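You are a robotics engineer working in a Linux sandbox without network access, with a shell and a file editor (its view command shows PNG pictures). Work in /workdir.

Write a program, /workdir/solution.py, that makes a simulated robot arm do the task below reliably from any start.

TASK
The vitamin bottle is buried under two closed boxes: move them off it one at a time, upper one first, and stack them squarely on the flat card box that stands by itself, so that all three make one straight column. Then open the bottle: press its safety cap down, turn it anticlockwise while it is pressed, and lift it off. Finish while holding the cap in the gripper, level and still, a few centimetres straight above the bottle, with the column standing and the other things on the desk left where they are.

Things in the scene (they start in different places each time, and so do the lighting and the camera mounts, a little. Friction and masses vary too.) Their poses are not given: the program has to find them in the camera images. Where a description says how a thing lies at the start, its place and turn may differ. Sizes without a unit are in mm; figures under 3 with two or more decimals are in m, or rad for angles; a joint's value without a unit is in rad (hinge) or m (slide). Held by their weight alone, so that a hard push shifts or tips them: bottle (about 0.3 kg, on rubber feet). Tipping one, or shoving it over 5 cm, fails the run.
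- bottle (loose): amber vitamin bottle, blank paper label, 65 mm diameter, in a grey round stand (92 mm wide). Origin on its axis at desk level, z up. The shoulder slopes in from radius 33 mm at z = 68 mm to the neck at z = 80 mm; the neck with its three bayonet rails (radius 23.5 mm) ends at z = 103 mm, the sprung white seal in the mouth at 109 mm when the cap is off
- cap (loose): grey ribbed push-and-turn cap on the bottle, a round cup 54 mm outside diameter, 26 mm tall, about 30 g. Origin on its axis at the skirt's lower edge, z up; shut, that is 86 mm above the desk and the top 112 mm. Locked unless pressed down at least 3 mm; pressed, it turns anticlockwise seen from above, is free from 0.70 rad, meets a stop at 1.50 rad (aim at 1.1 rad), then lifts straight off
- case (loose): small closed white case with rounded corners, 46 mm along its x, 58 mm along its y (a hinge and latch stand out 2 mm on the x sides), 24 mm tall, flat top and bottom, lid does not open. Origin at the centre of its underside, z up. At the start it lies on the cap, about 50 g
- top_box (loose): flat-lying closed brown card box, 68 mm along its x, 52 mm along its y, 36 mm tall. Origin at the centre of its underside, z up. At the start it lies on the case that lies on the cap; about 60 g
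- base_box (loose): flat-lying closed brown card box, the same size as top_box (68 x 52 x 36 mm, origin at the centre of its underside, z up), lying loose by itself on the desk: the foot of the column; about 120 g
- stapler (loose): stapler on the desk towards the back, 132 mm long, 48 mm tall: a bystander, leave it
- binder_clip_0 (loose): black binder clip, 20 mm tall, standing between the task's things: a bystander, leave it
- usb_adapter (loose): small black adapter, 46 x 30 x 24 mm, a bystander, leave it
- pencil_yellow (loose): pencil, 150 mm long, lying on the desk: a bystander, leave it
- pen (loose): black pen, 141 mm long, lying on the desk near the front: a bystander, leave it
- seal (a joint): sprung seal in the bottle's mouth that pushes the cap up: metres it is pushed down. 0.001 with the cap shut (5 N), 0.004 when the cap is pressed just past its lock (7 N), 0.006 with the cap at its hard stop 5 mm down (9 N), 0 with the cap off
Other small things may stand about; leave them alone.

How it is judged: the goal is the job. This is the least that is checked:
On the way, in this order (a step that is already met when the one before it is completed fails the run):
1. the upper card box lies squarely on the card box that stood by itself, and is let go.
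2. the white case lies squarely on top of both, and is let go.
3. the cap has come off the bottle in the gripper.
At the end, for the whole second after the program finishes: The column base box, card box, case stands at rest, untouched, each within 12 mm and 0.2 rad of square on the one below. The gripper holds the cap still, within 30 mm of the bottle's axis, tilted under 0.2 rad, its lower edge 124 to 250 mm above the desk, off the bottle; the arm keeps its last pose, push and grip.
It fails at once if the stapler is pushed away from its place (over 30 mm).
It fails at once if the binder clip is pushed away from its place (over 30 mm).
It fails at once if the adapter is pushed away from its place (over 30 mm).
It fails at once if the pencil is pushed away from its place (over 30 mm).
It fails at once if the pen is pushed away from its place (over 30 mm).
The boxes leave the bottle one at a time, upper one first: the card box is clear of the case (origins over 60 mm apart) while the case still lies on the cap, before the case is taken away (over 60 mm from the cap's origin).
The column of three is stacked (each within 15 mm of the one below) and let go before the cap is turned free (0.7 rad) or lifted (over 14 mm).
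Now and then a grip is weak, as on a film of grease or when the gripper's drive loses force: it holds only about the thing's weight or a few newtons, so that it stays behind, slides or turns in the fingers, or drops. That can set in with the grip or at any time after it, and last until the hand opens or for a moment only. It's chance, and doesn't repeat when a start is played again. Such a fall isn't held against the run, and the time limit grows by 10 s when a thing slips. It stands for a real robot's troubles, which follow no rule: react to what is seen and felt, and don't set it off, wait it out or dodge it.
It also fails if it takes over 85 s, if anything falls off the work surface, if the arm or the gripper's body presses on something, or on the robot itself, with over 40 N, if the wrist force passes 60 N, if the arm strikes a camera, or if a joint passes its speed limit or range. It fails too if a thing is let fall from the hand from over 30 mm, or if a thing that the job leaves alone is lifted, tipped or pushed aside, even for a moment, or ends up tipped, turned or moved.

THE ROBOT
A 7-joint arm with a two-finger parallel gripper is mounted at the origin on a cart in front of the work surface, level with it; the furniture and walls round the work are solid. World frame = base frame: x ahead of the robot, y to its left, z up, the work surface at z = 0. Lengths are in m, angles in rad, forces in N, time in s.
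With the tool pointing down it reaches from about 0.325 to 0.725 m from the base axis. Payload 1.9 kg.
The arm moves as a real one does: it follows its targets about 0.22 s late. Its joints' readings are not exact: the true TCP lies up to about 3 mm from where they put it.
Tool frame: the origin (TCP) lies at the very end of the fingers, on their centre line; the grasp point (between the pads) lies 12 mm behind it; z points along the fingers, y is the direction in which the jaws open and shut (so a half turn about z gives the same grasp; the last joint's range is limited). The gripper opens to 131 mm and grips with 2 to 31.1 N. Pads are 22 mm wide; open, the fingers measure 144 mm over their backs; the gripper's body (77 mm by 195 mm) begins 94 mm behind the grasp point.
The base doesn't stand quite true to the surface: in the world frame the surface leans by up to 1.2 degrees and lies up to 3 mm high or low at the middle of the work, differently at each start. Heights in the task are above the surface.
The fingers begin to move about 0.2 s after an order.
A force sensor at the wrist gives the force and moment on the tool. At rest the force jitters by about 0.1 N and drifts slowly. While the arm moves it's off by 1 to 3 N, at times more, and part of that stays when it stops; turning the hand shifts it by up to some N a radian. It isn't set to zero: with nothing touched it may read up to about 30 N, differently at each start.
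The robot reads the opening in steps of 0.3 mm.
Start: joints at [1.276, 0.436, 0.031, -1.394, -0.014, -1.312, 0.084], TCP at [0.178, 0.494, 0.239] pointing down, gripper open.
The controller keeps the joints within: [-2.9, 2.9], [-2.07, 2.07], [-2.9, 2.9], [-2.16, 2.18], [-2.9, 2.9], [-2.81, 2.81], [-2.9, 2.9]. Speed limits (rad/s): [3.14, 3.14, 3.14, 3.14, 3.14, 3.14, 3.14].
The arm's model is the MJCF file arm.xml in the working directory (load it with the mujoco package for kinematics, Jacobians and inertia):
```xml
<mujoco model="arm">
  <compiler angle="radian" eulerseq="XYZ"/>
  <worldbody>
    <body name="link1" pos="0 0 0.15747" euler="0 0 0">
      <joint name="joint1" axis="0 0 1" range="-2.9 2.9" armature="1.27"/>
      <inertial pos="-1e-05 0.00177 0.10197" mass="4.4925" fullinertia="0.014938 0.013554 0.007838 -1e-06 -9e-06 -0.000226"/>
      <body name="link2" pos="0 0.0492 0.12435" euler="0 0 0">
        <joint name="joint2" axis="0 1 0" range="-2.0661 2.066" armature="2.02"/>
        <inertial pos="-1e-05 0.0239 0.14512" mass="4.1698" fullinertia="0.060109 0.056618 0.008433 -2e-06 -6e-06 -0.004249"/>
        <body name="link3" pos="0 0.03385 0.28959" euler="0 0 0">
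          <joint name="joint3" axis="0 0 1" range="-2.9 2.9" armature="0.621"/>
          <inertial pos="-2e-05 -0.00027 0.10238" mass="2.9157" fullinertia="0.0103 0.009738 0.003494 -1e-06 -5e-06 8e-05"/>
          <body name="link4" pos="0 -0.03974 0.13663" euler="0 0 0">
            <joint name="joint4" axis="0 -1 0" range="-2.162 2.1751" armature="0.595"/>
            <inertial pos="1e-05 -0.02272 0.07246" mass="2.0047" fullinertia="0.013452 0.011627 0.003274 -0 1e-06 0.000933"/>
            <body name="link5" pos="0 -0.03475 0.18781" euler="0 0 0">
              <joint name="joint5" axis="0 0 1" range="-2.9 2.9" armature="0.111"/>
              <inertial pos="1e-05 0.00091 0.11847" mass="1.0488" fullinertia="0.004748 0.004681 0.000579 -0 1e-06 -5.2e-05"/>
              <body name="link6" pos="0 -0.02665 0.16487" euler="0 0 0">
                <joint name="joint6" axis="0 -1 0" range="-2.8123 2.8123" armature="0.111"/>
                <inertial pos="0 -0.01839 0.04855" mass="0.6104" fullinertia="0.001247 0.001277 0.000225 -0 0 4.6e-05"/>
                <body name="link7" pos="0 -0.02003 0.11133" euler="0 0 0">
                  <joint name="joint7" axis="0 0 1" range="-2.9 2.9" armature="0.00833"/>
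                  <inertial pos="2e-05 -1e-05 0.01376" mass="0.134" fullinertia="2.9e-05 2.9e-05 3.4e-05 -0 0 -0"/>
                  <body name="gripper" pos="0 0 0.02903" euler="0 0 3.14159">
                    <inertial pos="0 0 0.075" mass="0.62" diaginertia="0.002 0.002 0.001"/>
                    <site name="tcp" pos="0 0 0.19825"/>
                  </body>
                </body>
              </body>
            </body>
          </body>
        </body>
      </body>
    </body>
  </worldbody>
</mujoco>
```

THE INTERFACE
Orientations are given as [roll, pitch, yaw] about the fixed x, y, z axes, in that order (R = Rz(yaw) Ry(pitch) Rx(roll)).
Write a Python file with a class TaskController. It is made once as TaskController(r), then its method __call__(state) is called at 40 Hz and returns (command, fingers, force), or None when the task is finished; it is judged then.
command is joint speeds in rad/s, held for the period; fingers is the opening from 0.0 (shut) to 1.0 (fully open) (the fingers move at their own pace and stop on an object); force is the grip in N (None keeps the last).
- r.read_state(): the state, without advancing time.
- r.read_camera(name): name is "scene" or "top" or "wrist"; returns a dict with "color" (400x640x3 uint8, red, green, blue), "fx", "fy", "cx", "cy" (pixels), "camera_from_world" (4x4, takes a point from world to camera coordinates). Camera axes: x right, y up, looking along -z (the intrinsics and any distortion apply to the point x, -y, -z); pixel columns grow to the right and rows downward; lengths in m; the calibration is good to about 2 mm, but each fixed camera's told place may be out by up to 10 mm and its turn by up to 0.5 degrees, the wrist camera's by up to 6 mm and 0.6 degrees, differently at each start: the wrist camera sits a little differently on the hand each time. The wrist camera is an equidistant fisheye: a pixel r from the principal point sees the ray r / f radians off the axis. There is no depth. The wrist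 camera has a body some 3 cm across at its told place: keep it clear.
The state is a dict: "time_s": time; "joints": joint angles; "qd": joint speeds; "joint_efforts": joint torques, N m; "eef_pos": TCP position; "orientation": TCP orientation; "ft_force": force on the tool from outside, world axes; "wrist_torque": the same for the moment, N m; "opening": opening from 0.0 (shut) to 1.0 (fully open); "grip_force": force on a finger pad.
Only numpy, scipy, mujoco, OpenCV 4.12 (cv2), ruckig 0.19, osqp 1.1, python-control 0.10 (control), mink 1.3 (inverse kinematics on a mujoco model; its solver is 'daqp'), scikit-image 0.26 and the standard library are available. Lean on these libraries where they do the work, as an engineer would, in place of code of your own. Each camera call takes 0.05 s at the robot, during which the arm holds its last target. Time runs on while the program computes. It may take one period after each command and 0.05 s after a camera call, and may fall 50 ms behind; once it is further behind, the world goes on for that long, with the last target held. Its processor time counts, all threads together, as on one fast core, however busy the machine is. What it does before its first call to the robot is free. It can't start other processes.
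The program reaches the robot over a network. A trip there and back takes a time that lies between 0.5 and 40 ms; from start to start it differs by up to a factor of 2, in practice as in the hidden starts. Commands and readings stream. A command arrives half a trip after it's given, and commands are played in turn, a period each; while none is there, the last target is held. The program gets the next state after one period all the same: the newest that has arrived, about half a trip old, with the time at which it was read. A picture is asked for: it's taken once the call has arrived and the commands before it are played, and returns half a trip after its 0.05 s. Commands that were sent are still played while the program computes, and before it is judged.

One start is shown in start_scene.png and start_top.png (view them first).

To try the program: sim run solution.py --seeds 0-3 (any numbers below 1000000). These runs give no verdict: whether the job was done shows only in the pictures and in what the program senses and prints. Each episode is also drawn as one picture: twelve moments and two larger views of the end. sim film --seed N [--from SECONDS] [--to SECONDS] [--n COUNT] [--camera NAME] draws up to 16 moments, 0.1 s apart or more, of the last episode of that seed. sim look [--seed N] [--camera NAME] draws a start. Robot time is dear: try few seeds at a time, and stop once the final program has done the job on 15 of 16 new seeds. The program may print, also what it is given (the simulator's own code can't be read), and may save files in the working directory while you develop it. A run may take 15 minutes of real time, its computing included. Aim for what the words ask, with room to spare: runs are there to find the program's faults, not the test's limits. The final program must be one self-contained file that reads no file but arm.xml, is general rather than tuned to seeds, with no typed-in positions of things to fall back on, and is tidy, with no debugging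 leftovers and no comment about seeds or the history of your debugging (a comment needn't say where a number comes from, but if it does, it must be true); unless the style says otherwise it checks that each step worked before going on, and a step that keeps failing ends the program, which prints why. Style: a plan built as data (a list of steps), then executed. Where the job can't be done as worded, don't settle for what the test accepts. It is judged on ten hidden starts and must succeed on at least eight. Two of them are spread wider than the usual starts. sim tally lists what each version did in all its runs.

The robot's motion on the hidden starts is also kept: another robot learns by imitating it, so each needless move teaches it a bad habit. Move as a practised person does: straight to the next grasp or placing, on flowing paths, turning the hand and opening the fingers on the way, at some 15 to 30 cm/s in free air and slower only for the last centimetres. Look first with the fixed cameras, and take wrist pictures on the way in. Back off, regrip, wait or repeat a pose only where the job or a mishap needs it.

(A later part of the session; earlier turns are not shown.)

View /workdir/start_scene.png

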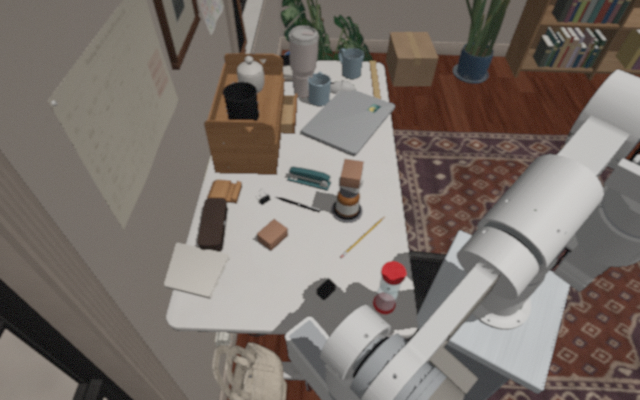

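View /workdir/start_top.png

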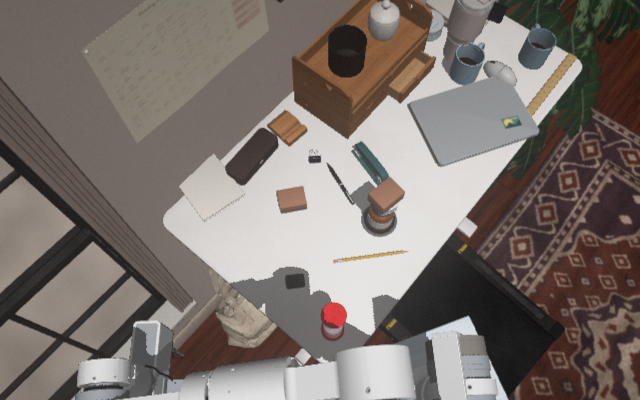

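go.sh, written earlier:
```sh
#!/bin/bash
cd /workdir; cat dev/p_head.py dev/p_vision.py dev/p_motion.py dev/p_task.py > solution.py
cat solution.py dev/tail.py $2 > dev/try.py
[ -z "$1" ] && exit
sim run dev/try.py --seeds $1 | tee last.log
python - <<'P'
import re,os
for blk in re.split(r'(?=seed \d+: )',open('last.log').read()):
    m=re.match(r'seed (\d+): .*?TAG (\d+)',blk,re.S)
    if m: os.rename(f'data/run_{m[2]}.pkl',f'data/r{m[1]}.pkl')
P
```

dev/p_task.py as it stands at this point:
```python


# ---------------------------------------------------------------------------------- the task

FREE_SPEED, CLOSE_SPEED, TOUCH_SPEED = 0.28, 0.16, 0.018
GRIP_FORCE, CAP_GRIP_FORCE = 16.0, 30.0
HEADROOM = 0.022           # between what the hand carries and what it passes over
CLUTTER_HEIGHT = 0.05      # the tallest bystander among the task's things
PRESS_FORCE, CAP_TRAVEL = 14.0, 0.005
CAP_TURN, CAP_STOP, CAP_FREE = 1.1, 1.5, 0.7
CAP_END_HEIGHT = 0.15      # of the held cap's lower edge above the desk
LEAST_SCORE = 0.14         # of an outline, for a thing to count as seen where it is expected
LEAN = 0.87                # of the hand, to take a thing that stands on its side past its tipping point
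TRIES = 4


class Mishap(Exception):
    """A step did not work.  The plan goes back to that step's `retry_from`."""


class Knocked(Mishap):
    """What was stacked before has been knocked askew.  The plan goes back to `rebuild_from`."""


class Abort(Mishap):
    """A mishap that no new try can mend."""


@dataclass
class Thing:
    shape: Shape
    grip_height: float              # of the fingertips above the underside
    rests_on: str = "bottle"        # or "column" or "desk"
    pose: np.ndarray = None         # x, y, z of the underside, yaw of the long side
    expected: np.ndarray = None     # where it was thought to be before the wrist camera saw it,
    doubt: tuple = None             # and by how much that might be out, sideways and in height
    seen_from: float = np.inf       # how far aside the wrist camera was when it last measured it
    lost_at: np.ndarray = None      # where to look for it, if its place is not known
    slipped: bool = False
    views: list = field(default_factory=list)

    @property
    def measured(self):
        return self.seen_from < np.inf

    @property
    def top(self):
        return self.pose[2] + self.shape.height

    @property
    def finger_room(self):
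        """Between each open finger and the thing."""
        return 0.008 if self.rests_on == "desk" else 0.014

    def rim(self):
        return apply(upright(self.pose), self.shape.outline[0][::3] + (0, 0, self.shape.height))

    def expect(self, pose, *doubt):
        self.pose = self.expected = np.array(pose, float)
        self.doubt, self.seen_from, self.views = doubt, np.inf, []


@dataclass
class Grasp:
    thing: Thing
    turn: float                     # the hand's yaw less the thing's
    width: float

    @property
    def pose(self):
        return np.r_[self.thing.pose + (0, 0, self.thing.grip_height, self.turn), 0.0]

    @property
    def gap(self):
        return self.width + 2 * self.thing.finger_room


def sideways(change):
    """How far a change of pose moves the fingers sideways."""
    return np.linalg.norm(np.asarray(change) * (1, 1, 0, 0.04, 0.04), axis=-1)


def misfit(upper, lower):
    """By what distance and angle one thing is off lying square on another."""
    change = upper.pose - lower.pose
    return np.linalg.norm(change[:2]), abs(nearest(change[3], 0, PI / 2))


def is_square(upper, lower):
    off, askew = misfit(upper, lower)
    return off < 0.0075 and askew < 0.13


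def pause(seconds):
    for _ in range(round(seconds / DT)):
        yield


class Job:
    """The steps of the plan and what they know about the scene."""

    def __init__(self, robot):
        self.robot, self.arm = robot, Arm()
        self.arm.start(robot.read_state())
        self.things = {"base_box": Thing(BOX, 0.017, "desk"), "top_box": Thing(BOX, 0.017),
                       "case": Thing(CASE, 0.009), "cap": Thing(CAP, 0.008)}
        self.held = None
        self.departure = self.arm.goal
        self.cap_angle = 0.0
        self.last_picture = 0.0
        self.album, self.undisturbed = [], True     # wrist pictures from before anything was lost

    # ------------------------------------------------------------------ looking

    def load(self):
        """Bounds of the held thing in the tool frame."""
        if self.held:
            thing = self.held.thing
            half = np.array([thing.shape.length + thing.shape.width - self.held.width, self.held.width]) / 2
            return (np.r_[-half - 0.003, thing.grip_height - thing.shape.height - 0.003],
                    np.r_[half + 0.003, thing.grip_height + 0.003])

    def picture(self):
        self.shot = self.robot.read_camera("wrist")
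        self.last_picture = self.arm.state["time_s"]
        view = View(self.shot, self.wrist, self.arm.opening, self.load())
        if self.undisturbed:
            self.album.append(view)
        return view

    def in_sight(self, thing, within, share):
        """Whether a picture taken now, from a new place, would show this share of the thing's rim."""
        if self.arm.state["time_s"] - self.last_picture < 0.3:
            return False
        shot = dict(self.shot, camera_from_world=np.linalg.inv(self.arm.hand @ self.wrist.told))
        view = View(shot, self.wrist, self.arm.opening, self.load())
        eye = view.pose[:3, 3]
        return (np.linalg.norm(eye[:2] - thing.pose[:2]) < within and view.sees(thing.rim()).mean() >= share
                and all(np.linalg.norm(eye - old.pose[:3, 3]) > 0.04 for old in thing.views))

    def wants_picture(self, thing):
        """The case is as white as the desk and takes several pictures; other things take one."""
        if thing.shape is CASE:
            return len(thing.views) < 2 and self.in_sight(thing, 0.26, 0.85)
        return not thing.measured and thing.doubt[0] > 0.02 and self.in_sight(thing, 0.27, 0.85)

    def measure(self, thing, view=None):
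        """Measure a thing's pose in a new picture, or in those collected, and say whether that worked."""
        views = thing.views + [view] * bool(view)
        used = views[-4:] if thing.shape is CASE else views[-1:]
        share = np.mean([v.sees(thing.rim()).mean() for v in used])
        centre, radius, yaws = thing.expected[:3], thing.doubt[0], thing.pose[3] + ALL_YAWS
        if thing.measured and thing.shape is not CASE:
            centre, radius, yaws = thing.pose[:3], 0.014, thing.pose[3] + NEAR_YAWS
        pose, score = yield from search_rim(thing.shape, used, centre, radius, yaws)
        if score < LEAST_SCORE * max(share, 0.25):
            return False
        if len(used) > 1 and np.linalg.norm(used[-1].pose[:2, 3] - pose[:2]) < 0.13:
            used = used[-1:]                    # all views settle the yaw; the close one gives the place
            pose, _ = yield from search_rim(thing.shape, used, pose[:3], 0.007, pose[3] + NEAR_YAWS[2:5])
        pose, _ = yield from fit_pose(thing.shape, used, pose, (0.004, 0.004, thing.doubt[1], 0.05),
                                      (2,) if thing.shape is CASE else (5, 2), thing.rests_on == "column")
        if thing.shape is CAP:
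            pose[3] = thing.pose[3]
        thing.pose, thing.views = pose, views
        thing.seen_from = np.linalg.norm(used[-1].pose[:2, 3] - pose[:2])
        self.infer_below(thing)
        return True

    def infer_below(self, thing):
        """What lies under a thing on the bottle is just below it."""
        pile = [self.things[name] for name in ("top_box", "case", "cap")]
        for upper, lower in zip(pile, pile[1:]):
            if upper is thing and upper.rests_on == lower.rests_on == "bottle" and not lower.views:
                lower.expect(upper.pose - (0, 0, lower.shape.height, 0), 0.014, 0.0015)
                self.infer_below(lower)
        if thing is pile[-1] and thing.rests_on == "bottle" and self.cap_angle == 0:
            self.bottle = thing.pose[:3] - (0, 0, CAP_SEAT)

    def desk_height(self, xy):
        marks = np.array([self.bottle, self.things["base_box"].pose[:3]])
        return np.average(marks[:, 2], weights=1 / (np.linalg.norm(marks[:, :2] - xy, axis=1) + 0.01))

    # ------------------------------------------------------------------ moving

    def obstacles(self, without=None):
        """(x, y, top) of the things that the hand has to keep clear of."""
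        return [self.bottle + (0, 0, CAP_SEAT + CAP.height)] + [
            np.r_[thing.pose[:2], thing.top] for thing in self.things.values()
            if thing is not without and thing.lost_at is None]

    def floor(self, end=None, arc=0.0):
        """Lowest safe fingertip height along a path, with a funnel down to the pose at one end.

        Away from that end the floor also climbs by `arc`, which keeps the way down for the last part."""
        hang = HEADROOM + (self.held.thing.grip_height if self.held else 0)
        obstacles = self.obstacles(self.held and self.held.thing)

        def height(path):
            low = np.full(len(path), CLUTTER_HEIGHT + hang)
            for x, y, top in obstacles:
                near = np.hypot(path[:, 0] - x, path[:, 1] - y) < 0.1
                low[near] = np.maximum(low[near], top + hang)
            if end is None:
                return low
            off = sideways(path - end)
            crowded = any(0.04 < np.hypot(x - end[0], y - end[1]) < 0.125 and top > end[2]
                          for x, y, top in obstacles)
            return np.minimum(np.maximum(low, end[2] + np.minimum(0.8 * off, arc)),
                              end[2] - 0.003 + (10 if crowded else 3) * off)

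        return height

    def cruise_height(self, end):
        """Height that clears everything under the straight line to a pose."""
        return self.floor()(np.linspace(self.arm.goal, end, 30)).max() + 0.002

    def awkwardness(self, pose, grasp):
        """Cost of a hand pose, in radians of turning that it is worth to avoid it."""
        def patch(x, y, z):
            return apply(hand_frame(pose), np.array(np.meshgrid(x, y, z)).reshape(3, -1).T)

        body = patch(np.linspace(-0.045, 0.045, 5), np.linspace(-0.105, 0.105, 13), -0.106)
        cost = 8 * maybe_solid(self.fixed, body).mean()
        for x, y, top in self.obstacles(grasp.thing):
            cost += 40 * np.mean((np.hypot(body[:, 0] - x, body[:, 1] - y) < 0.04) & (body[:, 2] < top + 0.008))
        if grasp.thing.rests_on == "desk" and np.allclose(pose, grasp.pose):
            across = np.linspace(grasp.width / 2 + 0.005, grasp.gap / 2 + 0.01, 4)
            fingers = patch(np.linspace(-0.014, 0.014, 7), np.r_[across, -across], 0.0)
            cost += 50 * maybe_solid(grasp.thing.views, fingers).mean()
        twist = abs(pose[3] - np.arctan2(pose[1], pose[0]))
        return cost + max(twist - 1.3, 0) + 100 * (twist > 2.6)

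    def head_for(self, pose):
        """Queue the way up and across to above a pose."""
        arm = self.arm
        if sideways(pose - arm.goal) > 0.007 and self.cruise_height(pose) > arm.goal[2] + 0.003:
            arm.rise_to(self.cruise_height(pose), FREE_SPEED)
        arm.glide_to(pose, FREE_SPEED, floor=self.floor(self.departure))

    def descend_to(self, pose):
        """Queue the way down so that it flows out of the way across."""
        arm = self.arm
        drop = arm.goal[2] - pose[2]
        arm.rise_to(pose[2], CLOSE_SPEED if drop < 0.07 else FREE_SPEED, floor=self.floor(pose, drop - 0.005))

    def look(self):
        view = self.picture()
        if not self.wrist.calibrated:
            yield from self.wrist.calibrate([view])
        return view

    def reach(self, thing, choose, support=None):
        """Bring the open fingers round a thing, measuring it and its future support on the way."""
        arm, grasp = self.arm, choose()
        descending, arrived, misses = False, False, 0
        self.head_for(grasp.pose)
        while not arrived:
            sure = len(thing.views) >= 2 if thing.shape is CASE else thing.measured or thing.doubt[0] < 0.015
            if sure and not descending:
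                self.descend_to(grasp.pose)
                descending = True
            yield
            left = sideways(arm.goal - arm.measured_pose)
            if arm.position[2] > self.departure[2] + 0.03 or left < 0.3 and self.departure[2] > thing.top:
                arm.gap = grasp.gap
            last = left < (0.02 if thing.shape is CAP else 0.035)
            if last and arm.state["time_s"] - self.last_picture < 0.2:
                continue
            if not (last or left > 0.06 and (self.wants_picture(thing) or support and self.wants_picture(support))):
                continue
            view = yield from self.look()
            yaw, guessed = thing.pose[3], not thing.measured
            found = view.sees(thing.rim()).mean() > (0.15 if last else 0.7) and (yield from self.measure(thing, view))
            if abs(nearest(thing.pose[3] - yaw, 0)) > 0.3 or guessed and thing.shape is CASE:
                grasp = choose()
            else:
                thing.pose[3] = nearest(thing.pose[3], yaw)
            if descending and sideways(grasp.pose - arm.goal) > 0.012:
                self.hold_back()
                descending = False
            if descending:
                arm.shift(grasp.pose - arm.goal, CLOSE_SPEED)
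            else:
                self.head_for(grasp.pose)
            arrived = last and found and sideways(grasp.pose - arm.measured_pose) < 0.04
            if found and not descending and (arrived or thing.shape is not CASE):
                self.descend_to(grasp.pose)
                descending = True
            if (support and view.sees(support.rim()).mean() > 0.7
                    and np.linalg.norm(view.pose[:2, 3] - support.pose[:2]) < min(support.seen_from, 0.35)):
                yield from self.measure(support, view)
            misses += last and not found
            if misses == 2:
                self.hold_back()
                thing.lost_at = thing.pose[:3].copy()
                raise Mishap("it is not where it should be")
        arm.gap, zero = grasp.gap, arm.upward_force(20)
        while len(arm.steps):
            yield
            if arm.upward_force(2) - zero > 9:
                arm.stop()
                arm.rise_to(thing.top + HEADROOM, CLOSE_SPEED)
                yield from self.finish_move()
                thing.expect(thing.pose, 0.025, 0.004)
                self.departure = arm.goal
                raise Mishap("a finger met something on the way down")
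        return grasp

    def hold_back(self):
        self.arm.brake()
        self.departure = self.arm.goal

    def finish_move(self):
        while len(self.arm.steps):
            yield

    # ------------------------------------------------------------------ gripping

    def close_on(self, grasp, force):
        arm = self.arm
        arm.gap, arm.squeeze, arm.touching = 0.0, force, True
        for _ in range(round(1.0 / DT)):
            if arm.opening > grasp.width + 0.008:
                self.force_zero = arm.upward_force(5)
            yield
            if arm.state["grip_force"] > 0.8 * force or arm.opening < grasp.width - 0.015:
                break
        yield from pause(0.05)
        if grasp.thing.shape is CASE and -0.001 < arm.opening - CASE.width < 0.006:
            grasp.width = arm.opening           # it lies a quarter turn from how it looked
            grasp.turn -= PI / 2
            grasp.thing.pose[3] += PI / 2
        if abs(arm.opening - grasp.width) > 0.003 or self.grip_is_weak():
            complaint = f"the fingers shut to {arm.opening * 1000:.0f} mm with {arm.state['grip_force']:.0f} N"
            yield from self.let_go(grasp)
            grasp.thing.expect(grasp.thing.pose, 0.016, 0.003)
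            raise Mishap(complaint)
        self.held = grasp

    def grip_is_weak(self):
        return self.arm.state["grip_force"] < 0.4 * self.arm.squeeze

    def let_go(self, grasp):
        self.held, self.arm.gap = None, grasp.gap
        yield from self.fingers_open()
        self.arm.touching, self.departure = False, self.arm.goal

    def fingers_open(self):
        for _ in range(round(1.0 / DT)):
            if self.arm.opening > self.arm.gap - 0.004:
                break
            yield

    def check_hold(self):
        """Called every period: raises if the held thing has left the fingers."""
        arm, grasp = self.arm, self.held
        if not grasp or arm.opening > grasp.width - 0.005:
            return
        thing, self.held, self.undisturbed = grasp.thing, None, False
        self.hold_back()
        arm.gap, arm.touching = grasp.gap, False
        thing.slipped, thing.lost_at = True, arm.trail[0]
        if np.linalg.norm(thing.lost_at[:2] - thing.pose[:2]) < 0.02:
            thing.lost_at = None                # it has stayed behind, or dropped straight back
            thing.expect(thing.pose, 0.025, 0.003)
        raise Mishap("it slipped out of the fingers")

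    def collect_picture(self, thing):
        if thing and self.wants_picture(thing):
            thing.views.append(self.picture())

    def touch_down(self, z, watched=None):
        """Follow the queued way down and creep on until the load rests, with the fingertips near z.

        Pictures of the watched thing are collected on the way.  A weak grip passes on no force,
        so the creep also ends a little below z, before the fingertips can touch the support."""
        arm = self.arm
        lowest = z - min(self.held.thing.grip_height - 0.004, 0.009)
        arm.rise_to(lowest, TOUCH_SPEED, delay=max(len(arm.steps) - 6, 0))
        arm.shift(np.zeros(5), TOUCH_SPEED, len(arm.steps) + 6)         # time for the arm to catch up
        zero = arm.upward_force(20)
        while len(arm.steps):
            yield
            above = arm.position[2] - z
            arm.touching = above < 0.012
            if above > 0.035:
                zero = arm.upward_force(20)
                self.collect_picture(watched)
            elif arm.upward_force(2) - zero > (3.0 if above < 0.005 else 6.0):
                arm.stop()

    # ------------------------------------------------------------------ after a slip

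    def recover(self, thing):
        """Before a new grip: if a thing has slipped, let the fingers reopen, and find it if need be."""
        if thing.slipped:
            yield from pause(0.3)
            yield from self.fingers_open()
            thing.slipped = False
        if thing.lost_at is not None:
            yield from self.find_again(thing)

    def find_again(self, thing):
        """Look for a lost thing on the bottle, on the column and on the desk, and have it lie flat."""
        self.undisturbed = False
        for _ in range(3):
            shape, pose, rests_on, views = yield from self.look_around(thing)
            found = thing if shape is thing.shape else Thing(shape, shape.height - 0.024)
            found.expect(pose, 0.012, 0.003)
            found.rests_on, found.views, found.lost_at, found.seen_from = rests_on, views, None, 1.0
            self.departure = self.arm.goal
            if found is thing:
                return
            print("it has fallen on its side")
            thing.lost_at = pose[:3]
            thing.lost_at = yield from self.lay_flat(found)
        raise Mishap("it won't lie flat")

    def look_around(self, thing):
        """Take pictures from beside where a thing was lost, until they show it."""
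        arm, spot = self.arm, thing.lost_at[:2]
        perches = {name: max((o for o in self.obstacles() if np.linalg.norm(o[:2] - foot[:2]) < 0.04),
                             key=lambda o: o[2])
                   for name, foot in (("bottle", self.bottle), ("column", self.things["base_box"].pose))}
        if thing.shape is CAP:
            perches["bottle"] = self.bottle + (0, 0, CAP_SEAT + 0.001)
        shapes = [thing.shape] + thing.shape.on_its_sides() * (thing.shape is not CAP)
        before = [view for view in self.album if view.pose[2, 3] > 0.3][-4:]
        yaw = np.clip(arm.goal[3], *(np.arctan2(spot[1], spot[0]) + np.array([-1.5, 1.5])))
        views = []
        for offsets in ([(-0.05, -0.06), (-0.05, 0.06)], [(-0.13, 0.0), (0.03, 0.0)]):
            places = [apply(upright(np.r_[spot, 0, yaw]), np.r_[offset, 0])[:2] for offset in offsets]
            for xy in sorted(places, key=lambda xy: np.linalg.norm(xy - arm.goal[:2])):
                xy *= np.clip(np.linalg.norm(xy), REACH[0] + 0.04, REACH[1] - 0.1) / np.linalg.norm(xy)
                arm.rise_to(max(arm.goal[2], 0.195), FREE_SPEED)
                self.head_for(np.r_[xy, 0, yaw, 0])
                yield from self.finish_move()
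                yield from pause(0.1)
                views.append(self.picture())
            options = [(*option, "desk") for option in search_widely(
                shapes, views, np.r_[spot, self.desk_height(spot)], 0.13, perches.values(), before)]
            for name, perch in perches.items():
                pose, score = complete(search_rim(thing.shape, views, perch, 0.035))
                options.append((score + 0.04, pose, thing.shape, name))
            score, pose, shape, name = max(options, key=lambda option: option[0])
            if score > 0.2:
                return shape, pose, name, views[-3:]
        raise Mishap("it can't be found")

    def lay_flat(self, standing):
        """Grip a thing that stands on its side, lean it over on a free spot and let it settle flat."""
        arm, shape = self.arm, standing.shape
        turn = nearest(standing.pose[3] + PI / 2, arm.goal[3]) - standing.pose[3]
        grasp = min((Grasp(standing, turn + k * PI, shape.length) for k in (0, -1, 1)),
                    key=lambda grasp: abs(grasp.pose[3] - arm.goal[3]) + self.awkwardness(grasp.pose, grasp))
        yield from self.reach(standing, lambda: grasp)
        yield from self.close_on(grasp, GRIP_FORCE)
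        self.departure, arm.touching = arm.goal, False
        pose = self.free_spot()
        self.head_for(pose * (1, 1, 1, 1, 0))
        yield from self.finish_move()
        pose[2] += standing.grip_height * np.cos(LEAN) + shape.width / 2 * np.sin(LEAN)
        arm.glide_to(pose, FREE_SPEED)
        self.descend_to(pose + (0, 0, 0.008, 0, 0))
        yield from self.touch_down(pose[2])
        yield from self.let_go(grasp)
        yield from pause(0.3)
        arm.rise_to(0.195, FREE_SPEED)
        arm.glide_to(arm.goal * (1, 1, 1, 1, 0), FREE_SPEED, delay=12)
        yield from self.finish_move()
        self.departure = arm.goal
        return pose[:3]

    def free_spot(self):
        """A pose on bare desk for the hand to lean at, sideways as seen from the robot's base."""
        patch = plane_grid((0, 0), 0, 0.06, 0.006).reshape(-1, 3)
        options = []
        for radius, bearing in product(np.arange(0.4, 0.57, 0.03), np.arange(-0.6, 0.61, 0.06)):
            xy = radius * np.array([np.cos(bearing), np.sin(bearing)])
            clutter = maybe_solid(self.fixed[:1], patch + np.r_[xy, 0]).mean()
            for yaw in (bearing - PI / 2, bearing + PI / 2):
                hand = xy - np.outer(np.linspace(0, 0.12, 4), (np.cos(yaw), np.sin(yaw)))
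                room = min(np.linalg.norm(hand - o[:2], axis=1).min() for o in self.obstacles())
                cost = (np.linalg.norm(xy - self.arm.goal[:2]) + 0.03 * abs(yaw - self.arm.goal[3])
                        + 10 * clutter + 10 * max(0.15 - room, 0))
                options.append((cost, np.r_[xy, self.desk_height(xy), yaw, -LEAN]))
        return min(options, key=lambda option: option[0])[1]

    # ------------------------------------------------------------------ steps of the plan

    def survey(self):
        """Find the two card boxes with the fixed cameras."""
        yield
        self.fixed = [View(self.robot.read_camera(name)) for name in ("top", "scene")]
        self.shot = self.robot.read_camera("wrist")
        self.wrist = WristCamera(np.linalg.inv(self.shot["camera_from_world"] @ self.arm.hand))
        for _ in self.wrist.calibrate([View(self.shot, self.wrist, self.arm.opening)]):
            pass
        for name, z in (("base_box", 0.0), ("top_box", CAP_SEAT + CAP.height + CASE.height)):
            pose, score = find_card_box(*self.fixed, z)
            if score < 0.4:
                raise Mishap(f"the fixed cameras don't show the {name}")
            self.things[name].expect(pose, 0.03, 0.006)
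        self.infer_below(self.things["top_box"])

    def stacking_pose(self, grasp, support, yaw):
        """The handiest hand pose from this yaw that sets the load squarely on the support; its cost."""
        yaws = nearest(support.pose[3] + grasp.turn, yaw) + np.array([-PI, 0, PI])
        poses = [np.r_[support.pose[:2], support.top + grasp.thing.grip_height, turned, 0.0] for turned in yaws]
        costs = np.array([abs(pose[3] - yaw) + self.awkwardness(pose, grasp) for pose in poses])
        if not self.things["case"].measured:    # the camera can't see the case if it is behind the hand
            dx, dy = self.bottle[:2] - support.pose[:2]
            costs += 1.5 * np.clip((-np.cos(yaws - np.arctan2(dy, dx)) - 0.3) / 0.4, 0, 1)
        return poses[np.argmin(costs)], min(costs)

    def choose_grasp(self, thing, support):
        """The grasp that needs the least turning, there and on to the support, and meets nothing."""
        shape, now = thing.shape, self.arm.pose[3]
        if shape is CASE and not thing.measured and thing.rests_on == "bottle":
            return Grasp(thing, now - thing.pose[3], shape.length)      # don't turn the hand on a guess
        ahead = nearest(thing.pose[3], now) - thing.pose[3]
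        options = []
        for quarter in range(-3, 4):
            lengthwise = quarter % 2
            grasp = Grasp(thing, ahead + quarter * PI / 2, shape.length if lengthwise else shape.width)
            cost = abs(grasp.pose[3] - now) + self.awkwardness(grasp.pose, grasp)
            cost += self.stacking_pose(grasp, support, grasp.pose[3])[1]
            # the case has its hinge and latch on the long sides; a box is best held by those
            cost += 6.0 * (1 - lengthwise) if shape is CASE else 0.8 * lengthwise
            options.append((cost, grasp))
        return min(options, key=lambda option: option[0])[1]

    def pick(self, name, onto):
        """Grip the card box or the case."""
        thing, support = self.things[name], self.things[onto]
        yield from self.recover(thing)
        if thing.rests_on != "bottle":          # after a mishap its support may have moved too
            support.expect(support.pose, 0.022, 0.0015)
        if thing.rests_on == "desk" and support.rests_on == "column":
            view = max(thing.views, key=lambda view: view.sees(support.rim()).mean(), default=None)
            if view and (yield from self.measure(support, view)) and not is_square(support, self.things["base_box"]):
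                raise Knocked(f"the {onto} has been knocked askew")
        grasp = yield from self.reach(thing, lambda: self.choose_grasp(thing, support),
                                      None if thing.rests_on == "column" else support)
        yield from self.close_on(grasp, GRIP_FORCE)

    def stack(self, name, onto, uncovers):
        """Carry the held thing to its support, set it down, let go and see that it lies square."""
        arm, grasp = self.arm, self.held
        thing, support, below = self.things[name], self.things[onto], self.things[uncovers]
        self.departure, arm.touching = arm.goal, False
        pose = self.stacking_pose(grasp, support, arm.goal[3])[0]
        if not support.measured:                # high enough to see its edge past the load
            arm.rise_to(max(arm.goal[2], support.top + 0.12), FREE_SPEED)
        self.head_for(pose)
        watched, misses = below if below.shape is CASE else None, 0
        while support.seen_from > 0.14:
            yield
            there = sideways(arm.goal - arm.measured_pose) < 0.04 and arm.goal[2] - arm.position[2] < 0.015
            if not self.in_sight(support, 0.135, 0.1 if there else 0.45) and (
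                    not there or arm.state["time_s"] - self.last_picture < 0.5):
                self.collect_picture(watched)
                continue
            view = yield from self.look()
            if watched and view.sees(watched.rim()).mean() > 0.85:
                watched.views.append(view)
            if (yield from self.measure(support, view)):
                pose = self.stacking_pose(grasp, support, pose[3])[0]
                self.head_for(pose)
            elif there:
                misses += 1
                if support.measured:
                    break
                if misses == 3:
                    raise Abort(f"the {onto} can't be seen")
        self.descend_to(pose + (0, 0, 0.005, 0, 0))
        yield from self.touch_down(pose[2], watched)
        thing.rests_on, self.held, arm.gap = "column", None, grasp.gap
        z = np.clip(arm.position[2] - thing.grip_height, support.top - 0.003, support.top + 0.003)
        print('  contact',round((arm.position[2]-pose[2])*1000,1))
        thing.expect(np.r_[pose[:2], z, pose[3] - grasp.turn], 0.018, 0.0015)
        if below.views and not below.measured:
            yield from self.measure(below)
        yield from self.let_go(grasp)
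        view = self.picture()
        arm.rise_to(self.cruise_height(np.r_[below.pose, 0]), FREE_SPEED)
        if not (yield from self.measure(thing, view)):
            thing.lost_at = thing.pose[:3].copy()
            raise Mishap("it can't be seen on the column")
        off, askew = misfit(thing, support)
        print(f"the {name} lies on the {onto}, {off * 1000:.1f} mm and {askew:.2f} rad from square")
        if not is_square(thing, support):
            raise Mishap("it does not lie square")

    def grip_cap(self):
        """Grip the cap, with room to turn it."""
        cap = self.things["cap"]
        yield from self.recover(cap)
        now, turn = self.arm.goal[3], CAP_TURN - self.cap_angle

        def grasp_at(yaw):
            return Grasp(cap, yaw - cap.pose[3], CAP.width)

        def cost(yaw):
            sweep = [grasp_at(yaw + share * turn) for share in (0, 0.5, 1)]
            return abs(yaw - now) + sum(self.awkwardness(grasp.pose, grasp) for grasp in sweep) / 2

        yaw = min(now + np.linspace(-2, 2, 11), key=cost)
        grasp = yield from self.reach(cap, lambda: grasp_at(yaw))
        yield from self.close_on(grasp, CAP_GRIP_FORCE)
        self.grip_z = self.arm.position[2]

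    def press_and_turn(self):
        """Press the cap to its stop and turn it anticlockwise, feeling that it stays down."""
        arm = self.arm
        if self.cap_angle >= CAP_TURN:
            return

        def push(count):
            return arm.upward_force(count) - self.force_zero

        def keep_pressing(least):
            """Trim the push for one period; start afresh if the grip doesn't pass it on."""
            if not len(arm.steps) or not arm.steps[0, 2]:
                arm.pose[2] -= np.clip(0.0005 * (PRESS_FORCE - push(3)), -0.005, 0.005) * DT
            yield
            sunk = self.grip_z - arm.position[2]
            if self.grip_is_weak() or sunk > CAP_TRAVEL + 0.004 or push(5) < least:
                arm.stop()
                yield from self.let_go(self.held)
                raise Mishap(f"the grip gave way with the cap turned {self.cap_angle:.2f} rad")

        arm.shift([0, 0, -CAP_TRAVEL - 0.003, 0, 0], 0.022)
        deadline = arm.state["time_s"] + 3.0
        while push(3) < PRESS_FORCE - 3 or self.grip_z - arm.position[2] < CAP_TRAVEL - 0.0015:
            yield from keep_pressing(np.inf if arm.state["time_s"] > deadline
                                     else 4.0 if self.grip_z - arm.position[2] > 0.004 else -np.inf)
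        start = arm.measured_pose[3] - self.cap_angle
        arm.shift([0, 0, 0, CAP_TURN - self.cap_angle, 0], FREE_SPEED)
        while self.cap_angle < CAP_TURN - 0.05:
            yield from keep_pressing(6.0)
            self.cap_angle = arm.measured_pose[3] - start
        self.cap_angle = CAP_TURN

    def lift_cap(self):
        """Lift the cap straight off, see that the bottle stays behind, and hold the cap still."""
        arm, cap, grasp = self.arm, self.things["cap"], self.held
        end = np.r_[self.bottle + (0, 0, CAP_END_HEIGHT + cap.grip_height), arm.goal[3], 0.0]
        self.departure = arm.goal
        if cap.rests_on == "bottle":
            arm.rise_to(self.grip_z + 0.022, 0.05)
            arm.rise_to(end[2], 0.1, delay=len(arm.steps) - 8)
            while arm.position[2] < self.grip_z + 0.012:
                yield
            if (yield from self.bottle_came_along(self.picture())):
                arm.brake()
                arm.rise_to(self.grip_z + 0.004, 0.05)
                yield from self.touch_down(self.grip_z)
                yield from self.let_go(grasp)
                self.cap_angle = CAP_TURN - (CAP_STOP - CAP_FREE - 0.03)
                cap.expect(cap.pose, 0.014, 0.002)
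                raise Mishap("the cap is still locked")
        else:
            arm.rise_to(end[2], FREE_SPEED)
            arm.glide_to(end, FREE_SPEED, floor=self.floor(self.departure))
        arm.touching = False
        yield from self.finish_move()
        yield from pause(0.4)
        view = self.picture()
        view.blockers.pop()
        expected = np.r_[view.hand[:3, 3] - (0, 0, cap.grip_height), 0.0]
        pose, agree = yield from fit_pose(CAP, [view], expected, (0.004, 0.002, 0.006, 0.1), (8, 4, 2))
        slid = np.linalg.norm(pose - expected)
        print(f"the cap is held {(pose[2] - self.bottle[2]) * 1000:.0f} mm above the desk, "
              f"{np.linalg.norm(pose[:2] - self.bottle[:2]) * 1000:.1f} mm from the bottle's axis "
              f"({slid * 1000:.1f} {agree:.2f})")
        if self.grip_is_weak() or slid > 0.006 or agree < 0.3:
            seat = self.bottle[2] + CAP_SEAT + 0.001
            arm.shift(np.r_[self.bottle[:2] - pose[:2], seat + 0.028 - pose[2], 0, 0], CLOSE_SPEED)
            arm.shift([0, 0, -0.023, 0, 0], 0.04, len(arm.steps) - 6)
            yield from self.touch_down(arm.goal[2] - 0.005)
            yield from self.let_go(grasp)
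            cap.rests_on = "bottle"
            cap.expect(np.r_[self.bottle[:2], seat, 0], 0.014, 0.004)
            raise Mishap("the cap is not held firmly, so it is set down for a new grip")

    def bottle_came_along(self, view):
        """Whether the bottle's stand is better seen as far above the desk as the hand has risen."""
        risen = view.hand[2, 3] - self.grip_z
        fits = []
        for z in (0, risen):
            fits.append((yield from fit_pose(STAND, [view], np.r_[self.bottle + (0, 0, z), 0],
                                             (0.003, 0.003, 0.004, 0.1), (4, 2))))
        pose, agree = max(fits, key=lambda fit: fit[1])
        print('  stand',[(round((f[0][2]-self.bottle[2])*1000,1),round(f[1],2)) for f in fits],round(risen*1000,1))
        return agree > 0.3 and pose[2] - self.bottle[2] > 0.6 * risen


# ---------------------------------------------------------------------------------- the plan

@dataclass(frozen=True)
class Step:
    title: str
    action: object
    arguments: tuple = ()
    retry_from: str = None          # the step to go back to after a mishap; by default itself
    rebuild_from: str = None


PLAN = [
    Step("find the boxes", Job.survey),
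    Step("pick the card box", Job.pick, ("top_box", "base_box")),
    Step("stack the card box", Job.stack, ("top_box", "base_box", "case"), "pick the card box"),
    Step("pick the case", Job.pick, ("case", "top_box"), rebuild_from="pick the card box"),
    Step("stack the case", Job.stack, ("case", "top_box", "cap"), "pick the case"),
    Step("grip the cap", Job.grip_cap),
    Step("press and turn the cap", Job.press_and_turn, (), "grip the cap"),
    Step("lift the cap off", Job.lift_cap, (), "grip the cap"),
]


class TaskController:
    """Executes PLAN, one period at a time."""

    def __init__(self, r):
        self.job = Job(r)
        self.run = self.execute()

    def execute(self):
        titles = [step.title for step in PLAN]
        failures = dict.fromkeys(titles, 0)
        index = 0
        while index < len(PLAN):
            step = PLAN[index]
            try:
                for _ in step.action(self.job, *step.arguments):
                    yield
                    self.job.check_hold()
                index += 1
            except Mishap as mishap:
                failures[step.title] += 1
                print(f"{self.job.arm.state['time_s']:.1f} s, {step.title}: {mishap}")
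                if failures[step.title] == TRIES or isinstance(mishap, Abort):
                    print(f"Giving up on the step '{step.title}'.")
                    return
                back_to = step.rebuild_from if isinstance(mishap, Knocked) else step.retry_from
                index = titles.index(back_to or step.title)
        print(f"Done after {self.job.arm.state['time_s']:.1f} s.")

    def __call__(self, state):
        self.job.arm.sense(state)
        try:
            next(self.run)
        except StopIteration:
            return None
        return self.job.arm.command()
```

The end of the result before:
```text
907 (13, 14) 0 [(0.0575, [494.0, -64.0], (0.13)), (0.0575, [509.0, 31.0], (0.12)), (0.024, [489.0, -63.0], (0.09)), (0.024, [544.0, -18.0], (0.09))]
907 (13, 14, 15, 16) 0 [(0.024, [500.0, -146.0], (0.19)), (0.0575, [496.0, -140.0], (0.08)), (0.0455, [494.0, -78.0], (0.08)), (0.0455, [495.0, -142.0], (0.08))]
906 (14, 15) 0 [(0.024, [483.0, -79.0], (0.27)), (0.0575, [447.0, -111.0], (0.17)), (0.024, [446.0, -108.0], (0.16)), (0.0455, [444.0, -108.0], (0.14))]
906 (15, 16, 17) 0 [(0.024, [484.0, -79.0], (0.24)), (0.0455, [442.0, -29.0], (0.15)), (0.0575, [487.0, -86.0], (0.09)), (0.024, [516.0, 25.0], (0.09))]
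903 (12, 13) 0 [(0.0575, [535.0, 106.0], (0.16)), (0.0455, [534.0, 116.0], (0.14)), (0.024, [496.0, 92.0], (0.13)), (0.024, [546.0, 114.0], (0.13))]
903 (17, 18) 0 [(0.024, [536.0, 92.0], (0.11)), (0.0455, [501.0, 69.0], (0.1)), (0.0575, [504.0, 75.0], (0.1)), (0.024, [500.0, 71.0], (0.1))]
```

```bash
cd /workdir; python - <<'E'
s=open('dev/p_task.py').read()
s=s.replace('''        for offsets in ([(-0.05, -0.06), (-0.05, 0.06)], [(-0.13, 0.0), (0.03, 0.0)]):''','''        for offsets, least in (([(-0.05, -0.06), (-0.05, 0.06)], 0.21), ([(-0.13, 0.0), (0.03, 0.0)], 0.17)):''')
s=s.replace('''options = [(*option, "desk") for option in search_widely(''','''options = [(score + 0.02 * (shape is thing.shape), pose, shape, "desk") for score, pose, shape in search_widely(''')
s=s.replace("            if score > 0.2:\n","            if score > least:\n")
open('dev/p_task.py','w').write(s)
E
dev/go.sh 6-9
```

```text
seed 6: ran (23.12 s)
  peaks (forces smoothed over 0.04 s; joint_speed as a share of its limit): {'wrist_N': 16.28, 'joint_speed': 0.66}
  printed:
      1.48 base_box ok=True n=1 score=0.33 agree=0.99 from=0.26 [572.31, 178.82, -1.47, 1.81]
      2.15 top_box ok=True n=1 score=0.44 agree=1.00 from=0.26 [514.28, -78.06, 135.28, 0.21]
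      2.37 base_box ok=True n=2 score=0.48 agree=0.99 from=0.12 [574.55, 180.92, -1.72, 1.82]
      3.09 top_box ok=True n=2 score=0.40 agree=0.99 from=0.06 [516.94, -75.73, 135.54, 0.2]
    4.6 s, stack the card box: it slipped out of the fingers
      5.96 top_box ok=True n=1 score=0.31 agree=1.00 from=0.08 [515.79, -71.82, 135.99, 0.18]
      contact 1.5
      9.66 case ok=True n=2 score=0.25 agree=0.42 from=0.11 [517.93, -73.83, 111.96, -1.07]
      10.06 top_box ok=True n=1 score=0.35 agree=1.00 from=0.07 [576.15, 179.72, 35.62, -1.33]
    the top_box lies on the base_box, 2.0 mm and 0.01 rad from square
      11.79 case ok=True n=3 score=0.30 agree=0.45 from=0.08 [518.89, -74.22, 111.92, -1.06]
      contact -2.1
      15.43 case ok=True n=1 score=0.36 agree=0.50 from=0.07 [577.81, 179.37, 69.47, -1.34]
    the case lies on the top_box, 1.7 mm and 0.00 rad from square
      17.04 cap ok=True n=1 score=0.31 agree=0.93 from=0.08 [516.21, -74.28, 85.93, -1.06]
      stand [(np.float64(-0.2), np.float64(1.0)), (np.float64(12.4), np.float64(0.78))] 12.5
    the cap is held 150 mm above the desk, 0.1 mm from the bottle's axis (0.6 0.93)
    Done after 21.8 s.
    mount [-2.2  1.2 -3.1] True
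    TAG 454353
seed 7: ran (19.01 s)
  peaks (forces smoothed over 0.04 s; joint_speed as a share of its limit): {'wrist_N': 18.85, 'joint_speed': 0.5}
  printed:
      1.49 top_box ok=True n=1 score=0.32 agree=0.88 from=0.26 [442.37, 65.19, 134.81, 2.95]
      2.21 top_box ok=True n=2 score=0.35 agree=0.96 from=0.06 [443.46, 68.65, 134.91, 2.97]
      2.35 base_box ok=True n=1 score=0.36 agree=0.99 from=0.26 [570.36, -109.54, -0.71, 0.38]
      2.52 top_box ok=True n=3 score=0.24 agree=0.96 from=0.05 [443.92, 69.4, 134.88, 2.97]
      2.67 base_box ok=True n=2 score=0.46 agree=1.00 from=0.18 [571.39, -109.73, -1.84, 0.38]
      4.08 base_box ok=True n=3 score=0.51 agree=1.00 from=0.13 [572.5, -109.9, -2.56, 0.37]
      contact -1.5
      6.14 top_box ok=True n=1 score=0.26 agree=0.99 from=0.07 [574.64, -112.44, 32.32, 3.52]
    the top_box lies on the base_box, 3.3 mm and 0.01 rad from square
      7.53 case ok=True n=1 score=0.17 agree=0.57 from=0.09 [443.66, 66.7, 110.86, 1.72]
      contact -0.8
      11.53 case ok=True n=1 score=0.21 agree=0.52 from=0.07 [576.38, -115.48, 67.62, 0.36]
    the case lies on the top_box, 3.5 mm and 0.01 rad from square
      13.04 cap ok=True n=1 score=0.22 agree=0.62 from=0.08 [444.3, 67.88, 84.91, 1.72]
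      stand [(np.float64(-0.2), np.float64(1.0)), (np.float64(12.9), np.float64(0.65))] 13.0
    the cap is held 151 mm above the desk, 1.2 mm from the bottle's axis (2.2 0.91)
    Done after 17.7 s.
    mount [1.2 0.7 0.1] True
    TAG 901327
seed 8: ran (25.82 s)
  peaks (forces smoothed over 0.04 s; joint_speed as a share of its limit): {'wrist_N': 16.77, 'joint_speed': 0.55}
  printed:
      1.83 base_box ok=True n=1 score=0.33 agree=0.93 from=0.26 [601.6, 119.98, -0.96, 0.49]
      2.55 top_box ok=True n=1 score=0.32 agree=0.98 from=0.24 [439.24, -192.21, 134.88, 2.08]
      3.33 top_box ok=True n=2 score=0.36 agree=0.97 from=0.07 [442.1, -189.66, 134.44, 2.08]
    4.8 s, stack the card box: it slipped out of the fingers
      6.33 top_box ok=True n=1 score=0.24 agree=0.95 from=0.09 [440.81, -187.16, 134.3, 2.04]
      9.62 base_box ok=True n=2 score=0.08 agree=0.64 from=0.10 [601.06, 125.22, -0.35, 0.55]
      contact -3.6
      11.41 case ok=True n=3 score=0.41 agree=0.57 from=0.27 [439.25, -187.16, 110.42, 0.79]
      11.81 top_box ok=True n=1 score=0.30 agree=1.00 from=0.07 [602.83, 123.85, 32.47, 0.54]
    the top_box lies on the base_box, 2.2 mm and 0.00 rad from square
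      13.65 case ok=True n=4 score=0.33 agree=0.41 from=0.06 [442.07, -188.05, 110.31, 0.74]
      contact -1.8
      17.87 case ok=True n=1 score=0.40 agree=0.47 from=0.07 [604.07, 123.32, 66.65, 0.6]
    the case lies on the top_box, 1.3 mm and 0.06 rad from square
      19.81 cap ok=True n=1 score=0.28 agree=0.72 from=0.06 [442.03, -190.35, 84.28, 0.74]
      stand [(np.float64(0.0), np.float64(1.0)), (np.float64(13.0), np.float64(0.69))] 13.2
    the cap is held 150 mm above the desk, 0.4 mm from the bottle's axis (1.3 0.65)
    Done after 24.5 s.
    mount [1.7 1.4 0.7] True
    TAG 146849
seed 9: ran (19.91 s)
  peaks (forces smoothed over 0.04 s; joint_speed as a share of its limit): {'wrist_N': 16.52, 'joint_speed': 0.56}
  printed:
      1.27 top_box ok=True n=1 score=0.28 agree=0.75 from=0.26 [522.97, 216.96, 136.12, 0.11]
      2.27 top_box ok=True n=2 score=0.47 agree=0.99 from=0.04 [527.72, 217.19, 133.11, 0.1]
      2.41 base_box ok=True n=1 score=0.32 agree=0.95 from=0.30 [584.12, -70.75, -1.2, 1.21]
      4.79 base_box ok=True n=2 score=0.27 agree=1.00 from=0.12 [587.67, -70.85, -1.54, 1.22]
      contact -0.5
      6.31 case ok=True n=3 score=0.29 agree=0.46 from=0.21 [527.59, 218.49, 109.19, 1.42]
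      6.71 top_box ok=True n=1 score=0.45 agree=1.00 from=0.07 [588.32, -73.03, 33.4, 1.22]
    the top_box lies on the base_box, 2.3 mm and 0.00 rad from square
      8.38 case ok=True n=4 score=0.30 agree=0.56 from=0.09 [526.13, 219.87, 109.09, 1.42]
      contact 2.7
      11.97 case ok=True n=1 score=0.33 agree=0.47 from=0.07 [590.91, -73.86, 72.1, 1.21]
    the case lies on the top_box, 2.7 mm and 0.00 rad from square
      13.74 cap ok=True n=1 score=0.28 agree=0.88 from=0.08 [527.4, 216.2, 82.87, 1.42]
      stand [(np.float64(-0.2), np.float64(1.0)), (np.float64(13.3), np.float64(0.59))] 13.4
    the cap is held 149 mm above the desk, 0.1 mm from the bottle's axis (0.5 0.91)
    Done after 18.6 s.
    mount [-2.6  0.2 -0.5] True
    TAG 311658
seed 6 drawn, picture: /workdir/pics/film_32_6.png
seed 7 drawn, picture: /workdir/pics/film_32_7.png
seed 8 drawn, picture: /workdir/pics/film_32_8.png
seed 9 drawn, picture: /workdir/pics/film_32_9.png
4 run
```

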